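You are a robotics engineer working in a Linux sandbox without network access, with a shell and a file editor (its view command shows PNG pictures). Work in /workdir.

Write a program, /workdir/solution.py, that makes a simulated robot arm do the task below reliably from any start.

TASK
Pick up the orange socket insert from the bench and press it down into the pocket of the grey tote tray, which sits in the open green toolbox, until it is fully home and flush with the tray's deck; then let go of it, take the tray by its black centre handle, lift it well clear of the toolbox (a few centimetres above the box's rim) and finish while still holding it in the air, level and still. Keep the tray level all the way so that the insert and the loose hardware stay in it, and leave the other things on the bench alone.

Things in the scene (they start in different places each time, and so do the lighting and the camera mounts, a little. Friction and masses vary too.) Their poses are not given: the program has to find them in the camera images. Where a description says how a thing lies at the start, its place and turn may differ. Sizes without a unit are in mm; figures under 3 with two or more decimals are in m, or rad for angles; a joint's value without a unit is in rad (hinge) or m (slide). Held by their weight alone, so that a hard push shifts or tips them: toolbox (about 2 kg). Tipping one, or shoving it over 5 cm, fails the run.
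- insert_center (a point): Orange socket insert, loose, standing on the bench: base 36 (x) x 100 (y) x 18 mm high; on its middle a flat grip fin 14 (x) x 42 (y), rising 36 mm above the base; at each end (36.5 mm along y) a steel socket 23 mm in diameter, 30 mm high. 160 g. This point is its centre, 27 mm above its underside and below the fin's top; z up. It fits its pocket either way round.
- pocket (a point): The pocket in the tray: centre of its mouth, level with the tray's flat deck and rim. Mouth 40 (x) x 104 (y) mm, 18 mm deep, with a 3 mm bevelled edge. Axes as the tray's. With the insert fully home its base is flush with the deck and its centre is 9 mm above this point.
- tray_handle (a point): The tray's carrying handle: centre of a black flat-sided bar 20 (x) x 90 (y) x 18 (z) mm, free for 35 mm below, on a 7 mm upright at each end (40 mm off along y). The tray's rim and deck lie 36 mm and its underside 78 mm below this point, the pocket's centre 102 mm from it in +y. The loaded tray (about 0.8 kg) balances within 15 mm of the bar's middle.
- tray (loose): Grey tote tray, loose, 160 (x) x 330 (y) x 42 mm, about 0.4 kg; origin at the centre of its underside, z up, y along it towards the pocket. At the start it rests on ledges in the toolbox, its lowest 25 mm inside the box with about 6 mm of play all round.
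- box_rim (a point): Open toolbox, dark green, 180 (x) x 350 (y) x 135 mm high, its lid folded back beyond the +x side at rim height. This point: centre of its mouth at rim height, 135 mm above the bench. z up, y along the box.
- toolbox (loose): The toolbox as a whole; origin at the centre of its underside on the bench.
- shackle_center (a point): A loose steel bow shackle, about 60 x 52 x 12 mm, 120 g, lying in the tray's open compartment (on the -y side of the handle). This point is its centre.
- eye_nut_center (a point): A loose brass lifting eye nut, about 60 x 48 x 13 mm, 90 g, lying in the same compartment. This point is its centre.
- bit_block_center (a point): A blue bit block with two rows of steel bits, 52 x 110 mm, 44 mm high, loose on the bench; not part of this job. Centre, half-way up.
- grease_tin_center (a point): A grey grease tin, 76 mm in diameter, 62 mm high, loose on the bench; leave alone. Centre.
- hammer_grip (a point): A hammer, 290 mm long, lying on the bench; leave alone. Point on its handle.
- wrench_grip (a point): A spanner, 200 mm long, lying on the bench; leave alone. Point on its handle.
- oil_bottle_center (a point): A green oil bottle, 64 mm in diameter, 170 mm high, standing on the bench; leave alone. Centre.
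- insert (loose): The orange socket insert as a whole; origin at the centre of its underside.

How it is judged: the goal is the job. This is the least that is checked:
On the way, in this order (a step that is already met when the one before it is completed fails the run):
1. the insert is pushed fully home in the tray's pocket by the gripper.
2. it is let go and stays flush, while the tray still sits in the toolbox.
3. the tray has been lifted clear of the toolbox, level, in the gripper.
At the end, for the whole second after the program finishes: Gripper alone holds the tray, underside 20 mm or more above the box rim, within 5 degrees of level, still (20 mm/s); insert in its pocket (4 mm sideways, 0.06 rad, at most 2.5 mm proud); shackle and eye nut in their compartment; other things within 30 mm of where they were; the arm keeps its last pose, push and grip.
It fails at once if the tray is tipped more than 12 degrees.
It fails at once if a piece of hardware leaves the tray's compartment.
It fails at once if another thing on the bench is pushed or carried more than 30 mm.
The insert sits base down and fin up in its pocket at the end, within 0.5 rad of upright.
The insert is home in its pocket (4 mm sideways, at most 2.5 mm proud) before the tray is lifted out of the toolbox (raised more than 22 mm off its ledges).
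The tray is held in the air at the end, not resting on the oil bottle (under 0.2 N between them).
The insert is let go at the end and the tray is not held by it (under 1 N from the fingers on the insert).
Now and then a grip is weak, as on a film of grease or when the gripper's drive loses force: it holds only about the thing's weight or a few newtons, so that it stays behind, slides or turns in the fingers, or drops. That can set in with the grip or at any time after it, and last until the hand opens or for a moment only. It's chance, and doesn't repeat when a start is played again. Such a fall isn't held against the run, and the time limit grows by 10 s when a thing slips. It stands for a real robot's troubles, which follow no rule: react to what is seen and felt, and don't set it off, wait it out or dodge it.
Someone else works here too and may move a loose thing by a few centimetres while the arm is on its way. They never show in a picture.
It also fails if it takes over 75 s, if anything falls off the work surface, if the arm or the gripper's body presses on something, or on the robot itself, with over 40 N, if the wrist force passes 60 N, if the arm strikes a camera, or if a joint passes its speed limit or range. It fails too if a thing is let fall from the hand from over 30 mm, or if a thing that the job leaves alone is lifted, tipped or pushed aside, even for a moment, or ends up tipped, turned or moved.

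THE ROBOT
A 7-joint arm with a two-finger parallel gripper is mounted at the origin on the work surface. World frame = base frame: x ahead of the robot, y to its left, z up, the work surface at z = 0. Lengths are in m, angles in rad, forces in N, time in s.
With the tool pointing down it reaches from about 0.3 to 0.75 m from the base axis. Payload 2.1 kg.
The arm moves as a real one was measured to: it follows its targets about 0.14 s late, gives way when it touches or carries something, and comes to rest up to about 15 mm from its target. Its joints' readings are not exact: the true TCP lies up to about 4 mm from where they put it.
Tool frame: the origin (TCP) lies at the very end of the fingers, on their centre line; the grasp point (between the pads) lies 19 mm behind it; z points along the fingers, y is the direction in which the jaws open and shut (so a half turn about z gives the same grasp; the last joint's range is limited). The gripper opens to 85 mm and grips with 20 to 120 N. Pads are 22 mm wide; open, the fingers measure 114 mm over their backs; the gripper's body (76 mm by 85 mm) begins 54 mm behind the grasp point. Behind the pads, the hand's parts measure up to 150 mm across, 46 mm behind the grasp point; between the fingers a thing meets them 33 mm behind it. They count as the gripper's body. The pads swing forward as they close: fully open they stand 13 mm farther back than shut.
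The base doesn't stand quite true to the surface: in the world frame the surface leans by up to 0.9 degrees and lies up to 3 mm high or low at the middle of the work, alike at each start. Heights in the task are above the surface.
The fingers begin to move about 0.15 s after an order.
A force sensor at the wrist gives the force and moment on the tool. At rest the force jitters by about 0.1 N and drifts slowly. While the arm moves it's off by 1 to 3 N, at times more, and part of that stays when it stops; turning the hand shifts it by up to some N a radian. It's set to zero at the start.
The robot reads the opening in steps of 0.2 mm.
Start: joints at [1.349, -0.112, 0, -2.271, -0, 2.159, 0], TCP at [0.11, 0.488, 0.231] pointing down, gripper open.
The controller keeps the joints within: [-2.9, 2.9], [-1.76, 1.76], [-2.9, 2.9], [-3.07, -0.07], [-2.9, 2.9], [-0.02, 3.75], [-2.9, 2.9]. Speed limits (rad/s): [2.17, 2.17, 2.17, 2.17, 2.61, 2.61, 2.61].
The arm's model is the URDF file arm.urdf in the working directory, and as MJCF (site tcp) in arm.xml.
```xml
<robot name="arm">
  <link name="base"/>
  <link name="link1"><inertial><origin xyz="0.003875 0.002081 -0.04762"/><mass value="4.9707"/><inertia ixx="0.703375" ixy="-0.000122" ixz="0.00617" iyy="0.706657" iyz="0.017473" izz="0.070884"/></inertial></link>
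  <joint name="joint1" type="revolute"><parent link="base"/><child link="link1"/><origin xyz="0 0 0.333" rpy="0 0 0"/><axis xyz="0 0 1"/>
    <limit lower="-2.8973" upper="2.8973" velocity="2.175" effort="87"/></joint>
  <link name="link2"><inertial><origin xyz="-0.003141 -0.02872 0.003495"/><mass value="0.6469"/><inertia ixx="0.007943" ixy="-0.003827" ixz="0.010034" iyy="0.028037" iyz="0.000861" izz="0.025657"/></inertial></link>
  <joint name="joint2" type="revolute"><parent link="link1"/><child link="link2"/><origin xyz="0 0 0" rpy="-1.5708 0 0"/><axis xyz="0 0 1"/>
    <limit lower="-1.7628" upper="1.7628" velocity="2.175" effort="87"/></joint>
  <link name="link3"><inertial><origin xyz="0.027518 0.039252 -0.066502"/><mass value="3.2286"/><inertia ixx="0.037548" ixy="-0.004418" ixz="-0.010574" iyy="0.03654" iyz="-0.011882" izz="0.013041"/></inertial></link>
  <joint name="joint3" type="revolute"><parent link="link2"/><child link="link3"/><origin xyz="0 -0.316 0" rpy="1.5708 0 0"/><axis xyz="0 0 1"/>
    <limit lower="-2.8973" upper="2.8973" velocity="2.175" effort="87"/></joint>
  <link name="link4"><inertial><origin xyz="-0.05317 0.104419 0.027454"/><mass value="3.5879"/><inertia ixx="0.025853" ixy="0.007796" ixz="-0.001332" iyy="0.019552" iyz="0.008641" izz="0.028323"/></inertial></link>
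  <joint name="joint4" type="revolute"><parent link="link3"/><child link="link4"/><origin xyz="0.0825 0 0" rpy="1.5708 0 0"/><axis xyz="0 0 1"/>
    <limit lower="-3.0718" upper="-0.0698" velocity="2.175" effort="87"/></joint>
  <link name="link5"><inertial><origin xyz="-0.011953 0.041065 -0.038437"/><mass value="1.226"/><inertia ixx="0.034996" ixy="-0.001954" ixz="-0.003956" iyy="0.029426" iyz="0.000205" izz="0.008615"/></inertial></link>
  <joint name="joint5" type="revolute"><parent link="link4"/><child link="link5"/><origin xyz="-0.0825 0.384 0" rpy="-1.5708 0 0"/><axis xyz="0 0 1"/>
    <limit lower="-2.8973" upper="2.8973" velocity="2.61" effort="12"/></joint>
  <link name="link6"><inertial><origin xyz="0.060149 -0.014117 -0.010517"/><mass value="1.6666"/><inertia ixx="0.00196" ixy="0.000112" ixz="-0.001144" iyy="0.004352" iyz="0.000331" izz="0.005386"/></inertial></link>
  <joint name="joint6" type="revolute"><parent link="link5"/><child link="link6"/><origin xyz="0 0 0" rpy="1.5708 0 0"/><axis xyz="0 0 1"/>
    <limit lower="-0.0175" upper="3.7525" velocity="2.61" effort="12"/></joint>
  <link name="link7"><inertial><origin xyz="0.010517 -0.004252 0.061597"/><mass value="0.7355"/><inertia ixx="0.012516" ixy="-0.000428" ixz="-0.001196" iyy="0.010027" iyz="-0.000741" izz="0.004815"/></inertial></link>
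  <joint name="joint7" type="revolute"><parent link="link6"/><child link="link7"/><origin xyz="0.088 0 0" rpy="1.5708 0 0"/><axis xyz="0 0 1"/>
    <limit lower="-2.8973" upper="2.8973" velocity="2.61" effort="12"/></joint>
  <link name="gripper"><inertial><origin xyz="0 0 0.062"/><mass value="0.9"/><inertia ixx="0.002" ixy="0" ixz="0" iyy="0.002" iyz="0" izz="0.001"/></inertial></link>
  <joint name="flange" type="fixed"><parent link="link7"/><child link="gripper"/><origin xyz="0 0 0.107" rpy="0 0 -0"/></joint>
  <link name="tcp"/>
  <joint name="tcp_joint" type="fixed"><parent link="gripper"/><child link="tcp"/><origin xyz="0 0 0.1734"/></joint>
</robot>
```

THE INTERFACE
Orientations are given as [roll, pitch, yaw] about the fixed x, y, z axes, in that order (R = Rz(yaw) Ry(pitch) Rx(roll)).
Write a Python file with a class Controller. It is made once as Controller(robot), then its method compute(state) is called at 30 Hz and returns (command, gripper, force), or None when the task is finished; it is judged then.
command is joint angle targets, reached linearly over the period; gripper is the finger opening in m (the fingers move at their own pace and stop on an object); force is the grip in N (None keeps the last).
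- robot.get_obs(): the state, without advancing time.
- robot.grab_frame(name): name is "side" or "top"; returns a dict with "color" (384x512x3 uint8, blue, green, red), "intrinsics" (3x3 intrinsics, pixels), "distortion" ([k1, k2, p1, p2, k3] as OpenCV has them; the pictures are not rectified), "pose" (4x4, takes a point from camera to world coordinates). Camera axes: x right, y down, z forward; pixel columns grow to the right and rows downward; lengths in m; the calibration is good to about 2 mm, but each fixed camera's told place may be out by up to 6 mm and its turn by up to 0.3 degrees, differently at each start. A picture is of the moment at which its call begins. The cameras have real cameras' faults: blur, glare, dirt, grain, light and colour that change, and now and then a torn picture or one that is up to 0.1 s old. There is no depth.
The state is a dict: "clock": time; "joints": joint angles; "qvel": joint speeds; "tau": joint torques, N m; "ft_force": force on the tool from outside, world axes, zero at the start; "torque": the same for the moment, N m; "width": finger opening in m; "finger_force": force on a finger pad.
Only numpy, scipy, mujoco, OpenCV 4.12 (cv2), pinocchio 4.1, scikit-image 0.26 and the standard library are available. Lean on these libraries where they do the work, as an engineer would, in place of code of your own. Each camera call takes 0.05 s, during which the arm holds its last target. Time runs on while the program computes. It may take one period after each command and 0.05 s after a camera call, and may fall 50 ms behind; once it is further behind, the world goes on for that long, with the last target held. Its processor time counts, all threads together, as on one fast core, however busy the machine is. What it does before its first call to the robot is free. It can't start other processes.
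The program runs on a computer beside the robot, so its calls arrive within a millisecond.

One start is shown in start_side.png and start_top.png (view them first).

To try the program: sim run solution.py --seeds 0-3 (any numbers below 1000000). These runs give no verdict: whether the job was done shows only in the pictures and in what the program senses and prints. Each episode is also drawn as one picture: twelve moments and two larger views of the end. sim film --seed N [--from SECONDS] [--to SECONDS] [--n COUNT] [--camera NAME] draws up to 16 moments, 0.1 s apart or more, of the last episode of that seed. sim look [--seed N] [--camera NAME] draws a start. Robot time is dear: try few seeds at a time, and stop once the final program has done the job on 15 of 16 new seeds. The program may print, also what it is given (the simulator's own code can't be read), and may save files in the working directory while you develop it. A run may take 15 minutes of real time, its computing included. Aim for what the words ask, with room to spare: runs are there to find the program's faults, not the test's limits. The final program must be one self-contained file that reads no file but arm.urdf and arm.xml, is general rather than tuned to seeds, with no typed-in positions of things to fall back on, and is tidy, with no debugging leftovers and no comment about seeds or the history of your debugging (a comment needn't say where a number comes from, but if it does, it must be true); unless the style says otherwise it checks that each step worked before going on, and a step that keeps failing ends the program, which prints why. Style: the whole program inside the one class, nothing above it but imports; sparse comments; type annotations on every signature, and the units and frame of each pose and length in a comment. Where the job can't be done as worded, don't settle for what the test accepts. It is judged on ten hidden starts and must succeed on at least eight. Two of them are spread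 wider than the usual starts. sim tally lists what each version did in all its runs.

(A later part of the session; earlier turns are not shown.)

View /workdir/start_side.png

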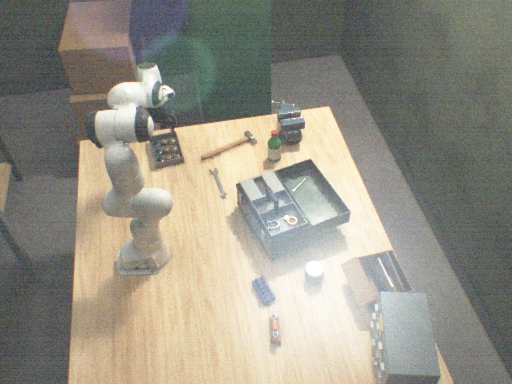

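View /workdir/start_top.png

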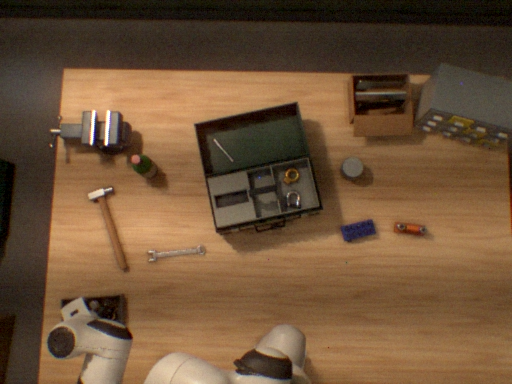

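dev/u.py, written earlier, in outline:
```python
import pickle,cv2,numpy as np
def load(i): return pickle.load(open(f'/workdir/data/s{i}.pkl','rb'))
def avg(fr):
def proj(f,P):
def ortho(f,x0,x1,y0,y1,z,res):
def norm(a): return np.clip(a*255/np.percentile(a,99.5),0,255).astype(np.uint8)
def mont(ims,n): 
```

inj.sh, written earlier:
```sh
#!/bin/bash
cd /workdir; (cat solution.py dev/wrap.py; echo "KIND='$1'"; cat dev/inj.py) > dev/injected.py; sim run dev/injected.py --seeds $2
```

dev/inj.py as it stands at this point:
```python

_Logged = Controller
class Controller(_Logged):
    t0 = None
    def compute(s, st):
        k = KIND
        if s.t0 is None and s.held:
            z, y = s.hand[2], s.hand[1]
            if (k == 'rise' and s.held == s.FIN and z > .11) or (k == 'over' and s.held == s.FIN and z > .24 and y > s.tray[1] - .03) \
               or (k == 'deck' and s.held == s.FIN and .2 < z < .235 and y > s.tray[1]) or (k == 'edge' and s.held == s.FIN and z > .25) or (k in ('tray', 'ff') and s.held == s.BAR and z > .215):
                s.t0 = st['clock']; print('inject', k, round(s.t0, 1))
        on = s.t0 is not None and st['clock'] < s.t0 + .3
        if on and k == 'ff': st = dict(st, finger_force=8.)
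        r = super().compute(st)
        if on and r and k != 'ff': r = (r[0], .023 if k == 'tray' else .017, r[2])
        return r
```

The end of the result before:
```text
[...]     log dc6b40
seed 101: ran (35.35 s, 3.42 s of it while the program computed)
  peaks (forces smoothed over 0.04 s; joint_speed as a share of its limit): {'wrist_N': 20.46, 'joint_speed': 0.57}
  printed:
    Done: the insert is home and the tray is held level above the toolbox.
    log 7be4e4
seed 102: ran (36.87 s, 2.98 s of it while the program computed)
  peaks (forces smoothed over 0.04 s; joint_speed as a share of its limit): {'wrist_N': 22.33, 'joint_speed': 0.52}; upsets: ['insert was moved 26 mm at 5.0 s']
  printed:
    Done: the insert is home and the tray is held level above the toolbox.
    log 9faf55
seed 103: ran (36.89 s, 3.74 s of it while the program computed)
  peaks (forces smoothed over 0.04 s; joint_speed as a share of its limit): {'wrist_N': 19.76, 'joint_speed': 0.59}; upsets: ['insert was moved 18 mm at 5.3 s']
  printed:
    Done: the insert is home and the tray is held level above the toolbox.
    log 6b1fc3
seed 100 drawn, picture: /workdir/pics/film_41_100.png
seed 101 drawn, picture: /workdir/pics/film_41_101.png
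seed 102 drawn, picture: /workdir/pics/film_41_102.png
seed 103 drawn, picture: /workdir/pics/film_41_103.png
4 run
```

```bash
cd /workdir/dev; cat > chk.py <<'E'
from u import *
import sys
ims=[]
for h in sys.argv[1:]:
    L,looks,fits,ev=pickle.load(open(f'/workdir/data/r_{h}.pkl','rb'));e=L[-20:];g=lambda k:np.array([l[k] for l in e])
    lo=[x for x in ev if 'lower' in x];z=lambda x:float(x.split('[')[2].split()[2])
    deck=[z(x) for x in lo if '0.025' in x];home=[z(x) for x in lo if ' 20. ' in x];n=sum(' 8. ' in x for x in lo)
    _,_,gs,p,q,_=fits[-1];ff=np.array([(l['clock'],l['finger_force']) for l in L]);j=np.where(np.abs(np.diff(ff[:,1]))>15)[0]
    S=[f for f in fits if np.abs(f[1]).max()<.1 and abs(f[3][2]-.134)<.001]
    print(h,f'tries {n} depth {deck[-1]-home[-1]:.1f} seatq {max(f[4] for f in S):.2f} | underside over rim {p[2]*1e3-135:.0f} tilt {np.degrees(p[4]):.1f} q {q:.2f} | W {(g("ft_force")[:,2].mean()-e[-1]["tare"][2]):.1f} Mstd {g("torque").std(0).max():.3f} qv {np.abs(g("qvel")[-8:]).max():.3f} ff',[(float(round(ff[i+1,0],1)),round(ff[i+1,1])) for i in j])
    for i in (S[-1][0],len(looks)-1):
        v=looks[i];im=v['color'].astype(np.float32);x0,y0=np.clip(proj(v,p[:3]*[1,1,0]+[0,0,.16])-50,0,[412,284]).astype(int)
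        ims.append(cv2.resize(norm(im[y0:y0+100,x0:x0+100]),None,fx=3,fy=3,interpolation=cv2.INTER_CUBIC))
cv2.imwrite('/tmp/b.png',mont(ims,6))
E
python chk.py dc6b40 7be4e4 9faf55 6b1fc3
```

View /workdir/pics/film_41_102.png

```text
dc6b40 tries 1 depth 19.0 seatq 0.36 | underside over rim 47 tilt -0.6 q 0.27 | W -8.0 Mstd 0.020 qv 0.008 ff [(8.8, 50), (21.1, 0), (27.9, 49)]
7be4e4 tries 1 depth 18.9 seatq 0.45 | underside over rim 50 tilt 1.2 q 0.31 | W -7.4 Mstd 0.018 qv 0.008 ff [(10.0, 50), (22.6, 0), (29.8, 50)]
9faf55 tries 1 depth 18.9 seatq 0.44 | underside over rim 47 tilt -0.2 q 0.29 | W -6.7 Mstd 0.017 qv 0.005 ff [(11.0, 50), (23.8, 0), (31.4, 49)]
6b1fc3 tries 1 depth 18.8 seatq 0.36 | underside over rim 49 tilt 1.1 q 0.37 | W -8.1 Mstd 0.029 qv 0.007 ff [(11.2, 50), (24.3, 1), (31.2, 50)]
```

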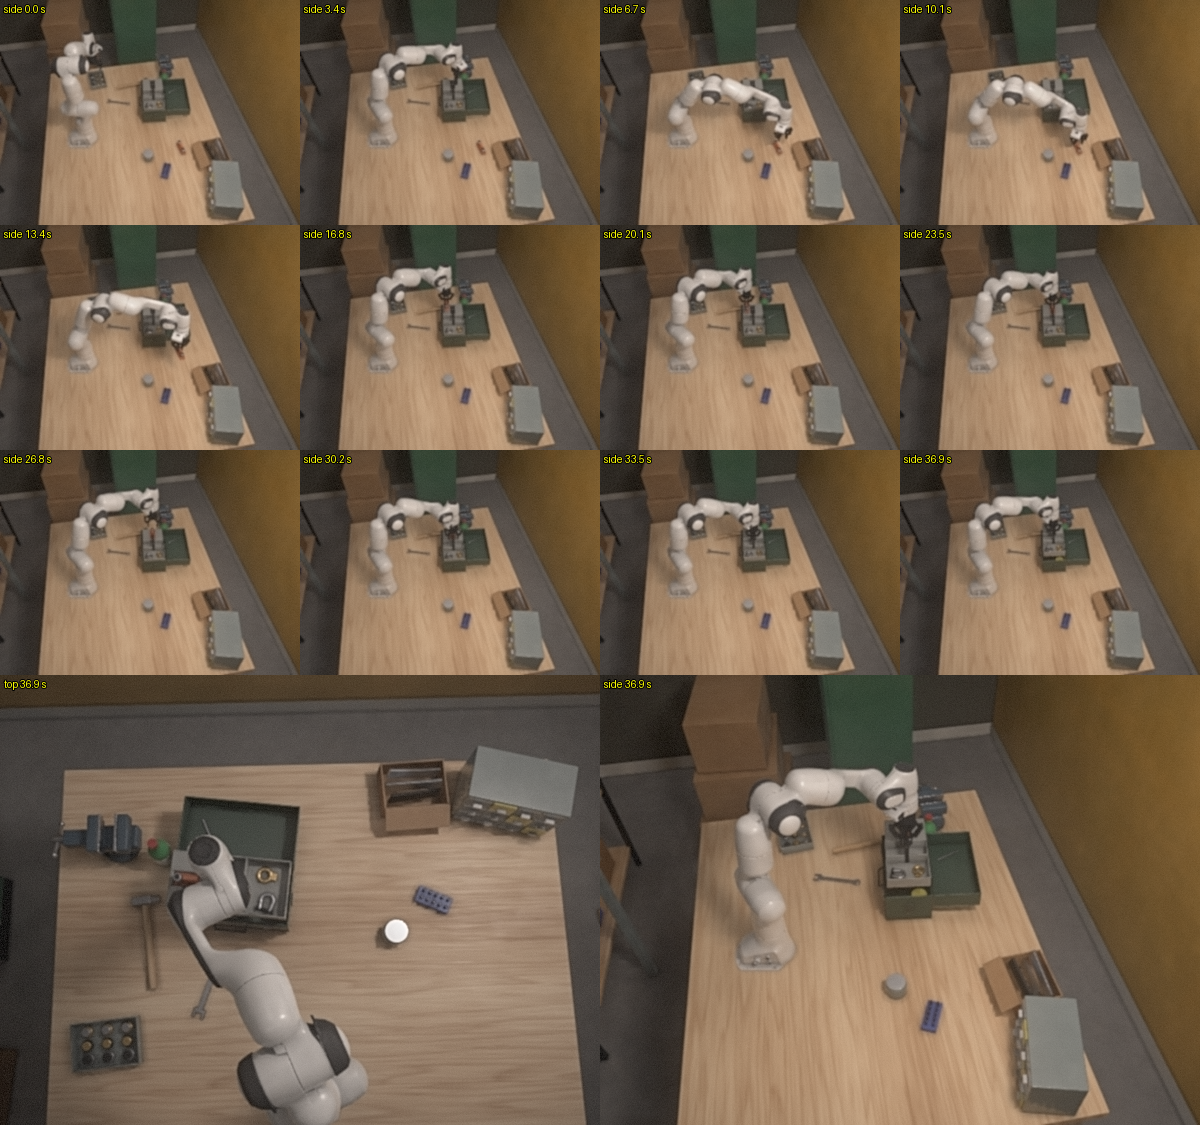

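```bash
cd /workdir/dev; sed -i "s/(k == 'edge' and s.held == s.FIN and z > .25)/(k == 'low' and s.held == s.FIN and .15 < z < .199 and y > s.tray[1])/" inj.py; ./inj.sh low 104; cd ..; sim run solution.py --seeds 200-207
```

```text
seed 104: ran (40.09 s, 3.09 s of it while the program computed)
  peaks (forces smoothed over 0.04 s; joint_speed as a share of its limit): {'wrist_N': 20.07, 'joint_speed': 0.68}
  printed:
    inject low 16.6
    The insert has shifted in the fingers: taking it afresh on the deck.
    Done: the insert is home and the tray is held level above the toolbox.
    log f7c233
seed 104 drawn, picture: /workdir/pics/film_42_104.png
1 run
seed 200: ran (53.29 s, 4.38 s of it while the program computed)
  peaks (forces smoothed over 0.04 s; joint_speed as a share of its limit): {'wrist_N': 19.91, 'joint_speed': 0.54}
  printed:
    Trying again at 11.3 s: the fingers have no firm hold of the insert.
    Done: the insert is home and the tray is held level above the toolbox.
seed 201: ran (54.15 s, 3.98 s of it while the program computed)
  peaks (forces smoothed over 0.04 s; joint_speed as a share of its limit): {'wrist_N': 19.54, 'joint_speed': 0.62}
  printed:
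    Trying again at 29.0 s: the grip on the handle has gone weak.
    Trying again at 40.8 s: the hand is not bearing the tray's weight.
    Done: the insert is home and the tray is held level above the toolbox.
seed 202: ran (34.12 s, 2.95 s of it while the program computed)
  peaks (forces smoothed over 0.04 s; joint_speed as a share of its limit): {'wrist_N': 19.94, 'joint_speed': 0.58}
  printed:
    Done: the insert is home and the tray is held level above the toolbox.
seed 203: ran (36.66 s, 3.11 s of it while the program computed)
  peaks (forces smoothed over 0.04 s; joint_speed as a share of its limit): {'wrist_N': 25.54, 'joint_speed': 0.61}; upsets: ['insert was moved 23 mm at 5.5 s']
  printed:
    Done: the insert is home and the tray is held level above the toolbox.
seed 204: ran (37.62 s, 2.92 s of it while the program computed)
  peaks (forces smoothed over 0.04 s; joint_speed as a share of its limit): {'wrist_N': 19.88, 'joint_speed': 0.57}
  printed:
    Done: the insert is home and the tray is held level above the toolbox.
seed 205: ran (36.35 s, 3.2 s of it while the program computed)
  peaks (forces smoothed over 0.04 s; joint_speed as a share of its limit): {'wrist_N': 20.06, 'joint_speed': 0.58}; upsets: ['insert was moved 21 mm at 5.2 s']
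  printed:
    Done: the insert is home and the tray is held level above the toolbox.
seed 206: ran (51.94 s, 4.34 s of it while the program computed)
  peaks (forces smoothed over 0.04 s; joint_speed as a share of its limit): {'wrist_N': 20.19, 'joint_speed': 0.54}; upsets: ['insert was moved 22 mm at 5.1 s']
  printed:
    Trying again at 13.1 s: the fingers have no firm hold of the insert.
    Done: the insert is home and the tray is held level above the toolbox.
seed 207: ran (36.52 s, 3.17 s of it while the program computed)
  peaks (forces smoothed over 0.04 s; joint_speed as a share of its limit): {'wrist_N': 20.2, 'joint_speed': 0.69}; upsets: ['insert was moved 16 mm at 3.9 s']
  printed:
    Done: the insert is home and the tray is held level above the toolbox.
seed 200 drawn, picture: /workdir/pics/film_50_200.png
seed 201 drawn, picture: /workdir/pics/film_50_201.png
seed 202 drawn, picture: /workdir/pics/film_50_202.png
seed 203 drawn, picture: /workdir/pics/film_50_203.png
seed 204 drawn, picture: /workdir/pics/film_50_204.png
seed 205 drawn, picture: /workdir/pics/film_50_205.png
seed 206 drawn, picture: /workdir/pics/film_50_206.png
seed 207 drawn, picture: /workdir/pics/film_50_207.png
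8 run
```

```bash
cd /workdir; sim run solution.py --seeds 208-215; python -c "
import cv2,glob,numpy as np
ims=[]
for s in range(200,216):
    f=sorted(glob.glob(f'pics/film_*_{s}.png'))[-1];im=cv2.imread(f)
    a=cv2.resize(im[0:225,0:300][45:210,90:240],(330,363),interpolation=cv2.INTER_CUBIC);b=cv2.resize(im[675:,600:][90:420,180:480],(330,363),interpolation=cv2.INTER_CUBIC)
    x=np.hstack([a,b]);cv2.putText(x,str(s),(5,25),0,.8,(0,255,255),2);ims.append(x)
ims+=[ims[0]*0]*2
for k in (0,1):cv2.imwrite(f'/tmp/e{k}.png',np.vstack([np.hstack(ims[9*k+3*i:9*k+3*i+3]) for i in range(3)]))"
```

View /tmp/e0.png

View /tmp/e1.png

```text
seed 208: ran (36.76 s, 3.49 s of it while the program computed)
  peaks (forces smoothed over 0.04 s; joint_speed as a share of its limit): {'wrist_N': 20.41, 'joint_speed': 0.52}
  printed:
    Done: the insert is home and the tray is held level above the toolbox.
seed 209: ran (36.68 s, 3.17 s of it while the program computed)
  peaks (forces smoothed over 0.04 s; joint_speed as a share of its limit): {'wrist_N': 21.29, 'joint_speed': 0.54}
  printed:
    Done: the insert is home and the tray is held level above the toolbox.
seed 210: ran (36.66 s, 3.17 s of it while the program computed)
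  peaks (forces smoothed over 0.04 s; joint_speed as a share of its limit): {'wrist_N': 20.1, 'joint_speed': 0.53}; upsets: ['insert was moved 23 mm at 5.3 s']
  printed:
    Done: the insert is home and the tray is held level above the toolbox.
seed 211: ran (35.62 s, 3.27 s of it while the program computed)
  peaks (forces smoothed over 0.04 s; joint_speed as a share of its limit): {'wrist_N': 20.66, 'joint_speed': 0.58}; upsets: ['insert was moved 22 mm at 5.5 s']
  printed:
    Done: the insert is home and the tray is held level above the toolbox.
seed 212: ran (58.64 s, 5.41 s of it while the program computed)
  peaks (forces smoothed over 0.04 s; joint_speed as a share of its limit): {'wrist_N': 19.44, 'joint_speed': 0.55}
  printed:
    Trying again at 34.2 s: the hand is not bearing the tray's weight.
    Trying again at 44.8 s: the hand is not bearing the tray's weight.
    Done: the insert is home and the tray is held level above the toolbox.
seed 213: ran (36.59 s, 3.29 s of it while the program computed)
  peaks (forces smoothed over 0.04 s; joint_speed as a share of its limit): {'wrist_N': 19.36, 'joint_speed': 0.56}
  printed:
    Done: the insert is home and the tray is held level above the toolbox.
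seed 214: ran (38.83 s, 4.01 s of it while the program computed)
  peaks (forces smoothed over 0.04 s; joint_speed as a share of its limit): {'wrist_N': 19.93, 'joint_speed': 0.56}; upsets: ['insert was moved 24 mm at 5.2 s']
  printed:
    Done: the insert is home and the tray is held level above the toolbox.
seed 215: ran (50.61 s, 4.39 s of it while the program computed)
  peaks (forces smoothed over 0.04 s; joint_speed as a share of its limit): {'wrist_N': 20.19, 'joint_speed': 0.62}; upsets: ['insert was moved 25 mm at 5.1 s']
  printed:
    Done: the insert is home and the tray is held level above the toolbox.
seed 208 drawn, picture: /workdir/pics/film_58_208.png
seed 209 drawn, picture: /workdir/pics/film_58_209.png
seed 210 drawn, picture: /workdir/pics/film_58_210.png
seed 211 drawn, picture: /workdir/pics/film_58_211.png
seed 212 drawn, picture: /workdir/pics/film_58_212.png
seed 213 drawn, picture: /workdir/pics/film_58_213.png
seed 214 drawn, picture: /workdir/pics/film_58_214.png
seed 215 drawn, picture: /workdir/pics/film_58_215.png
8 run
```

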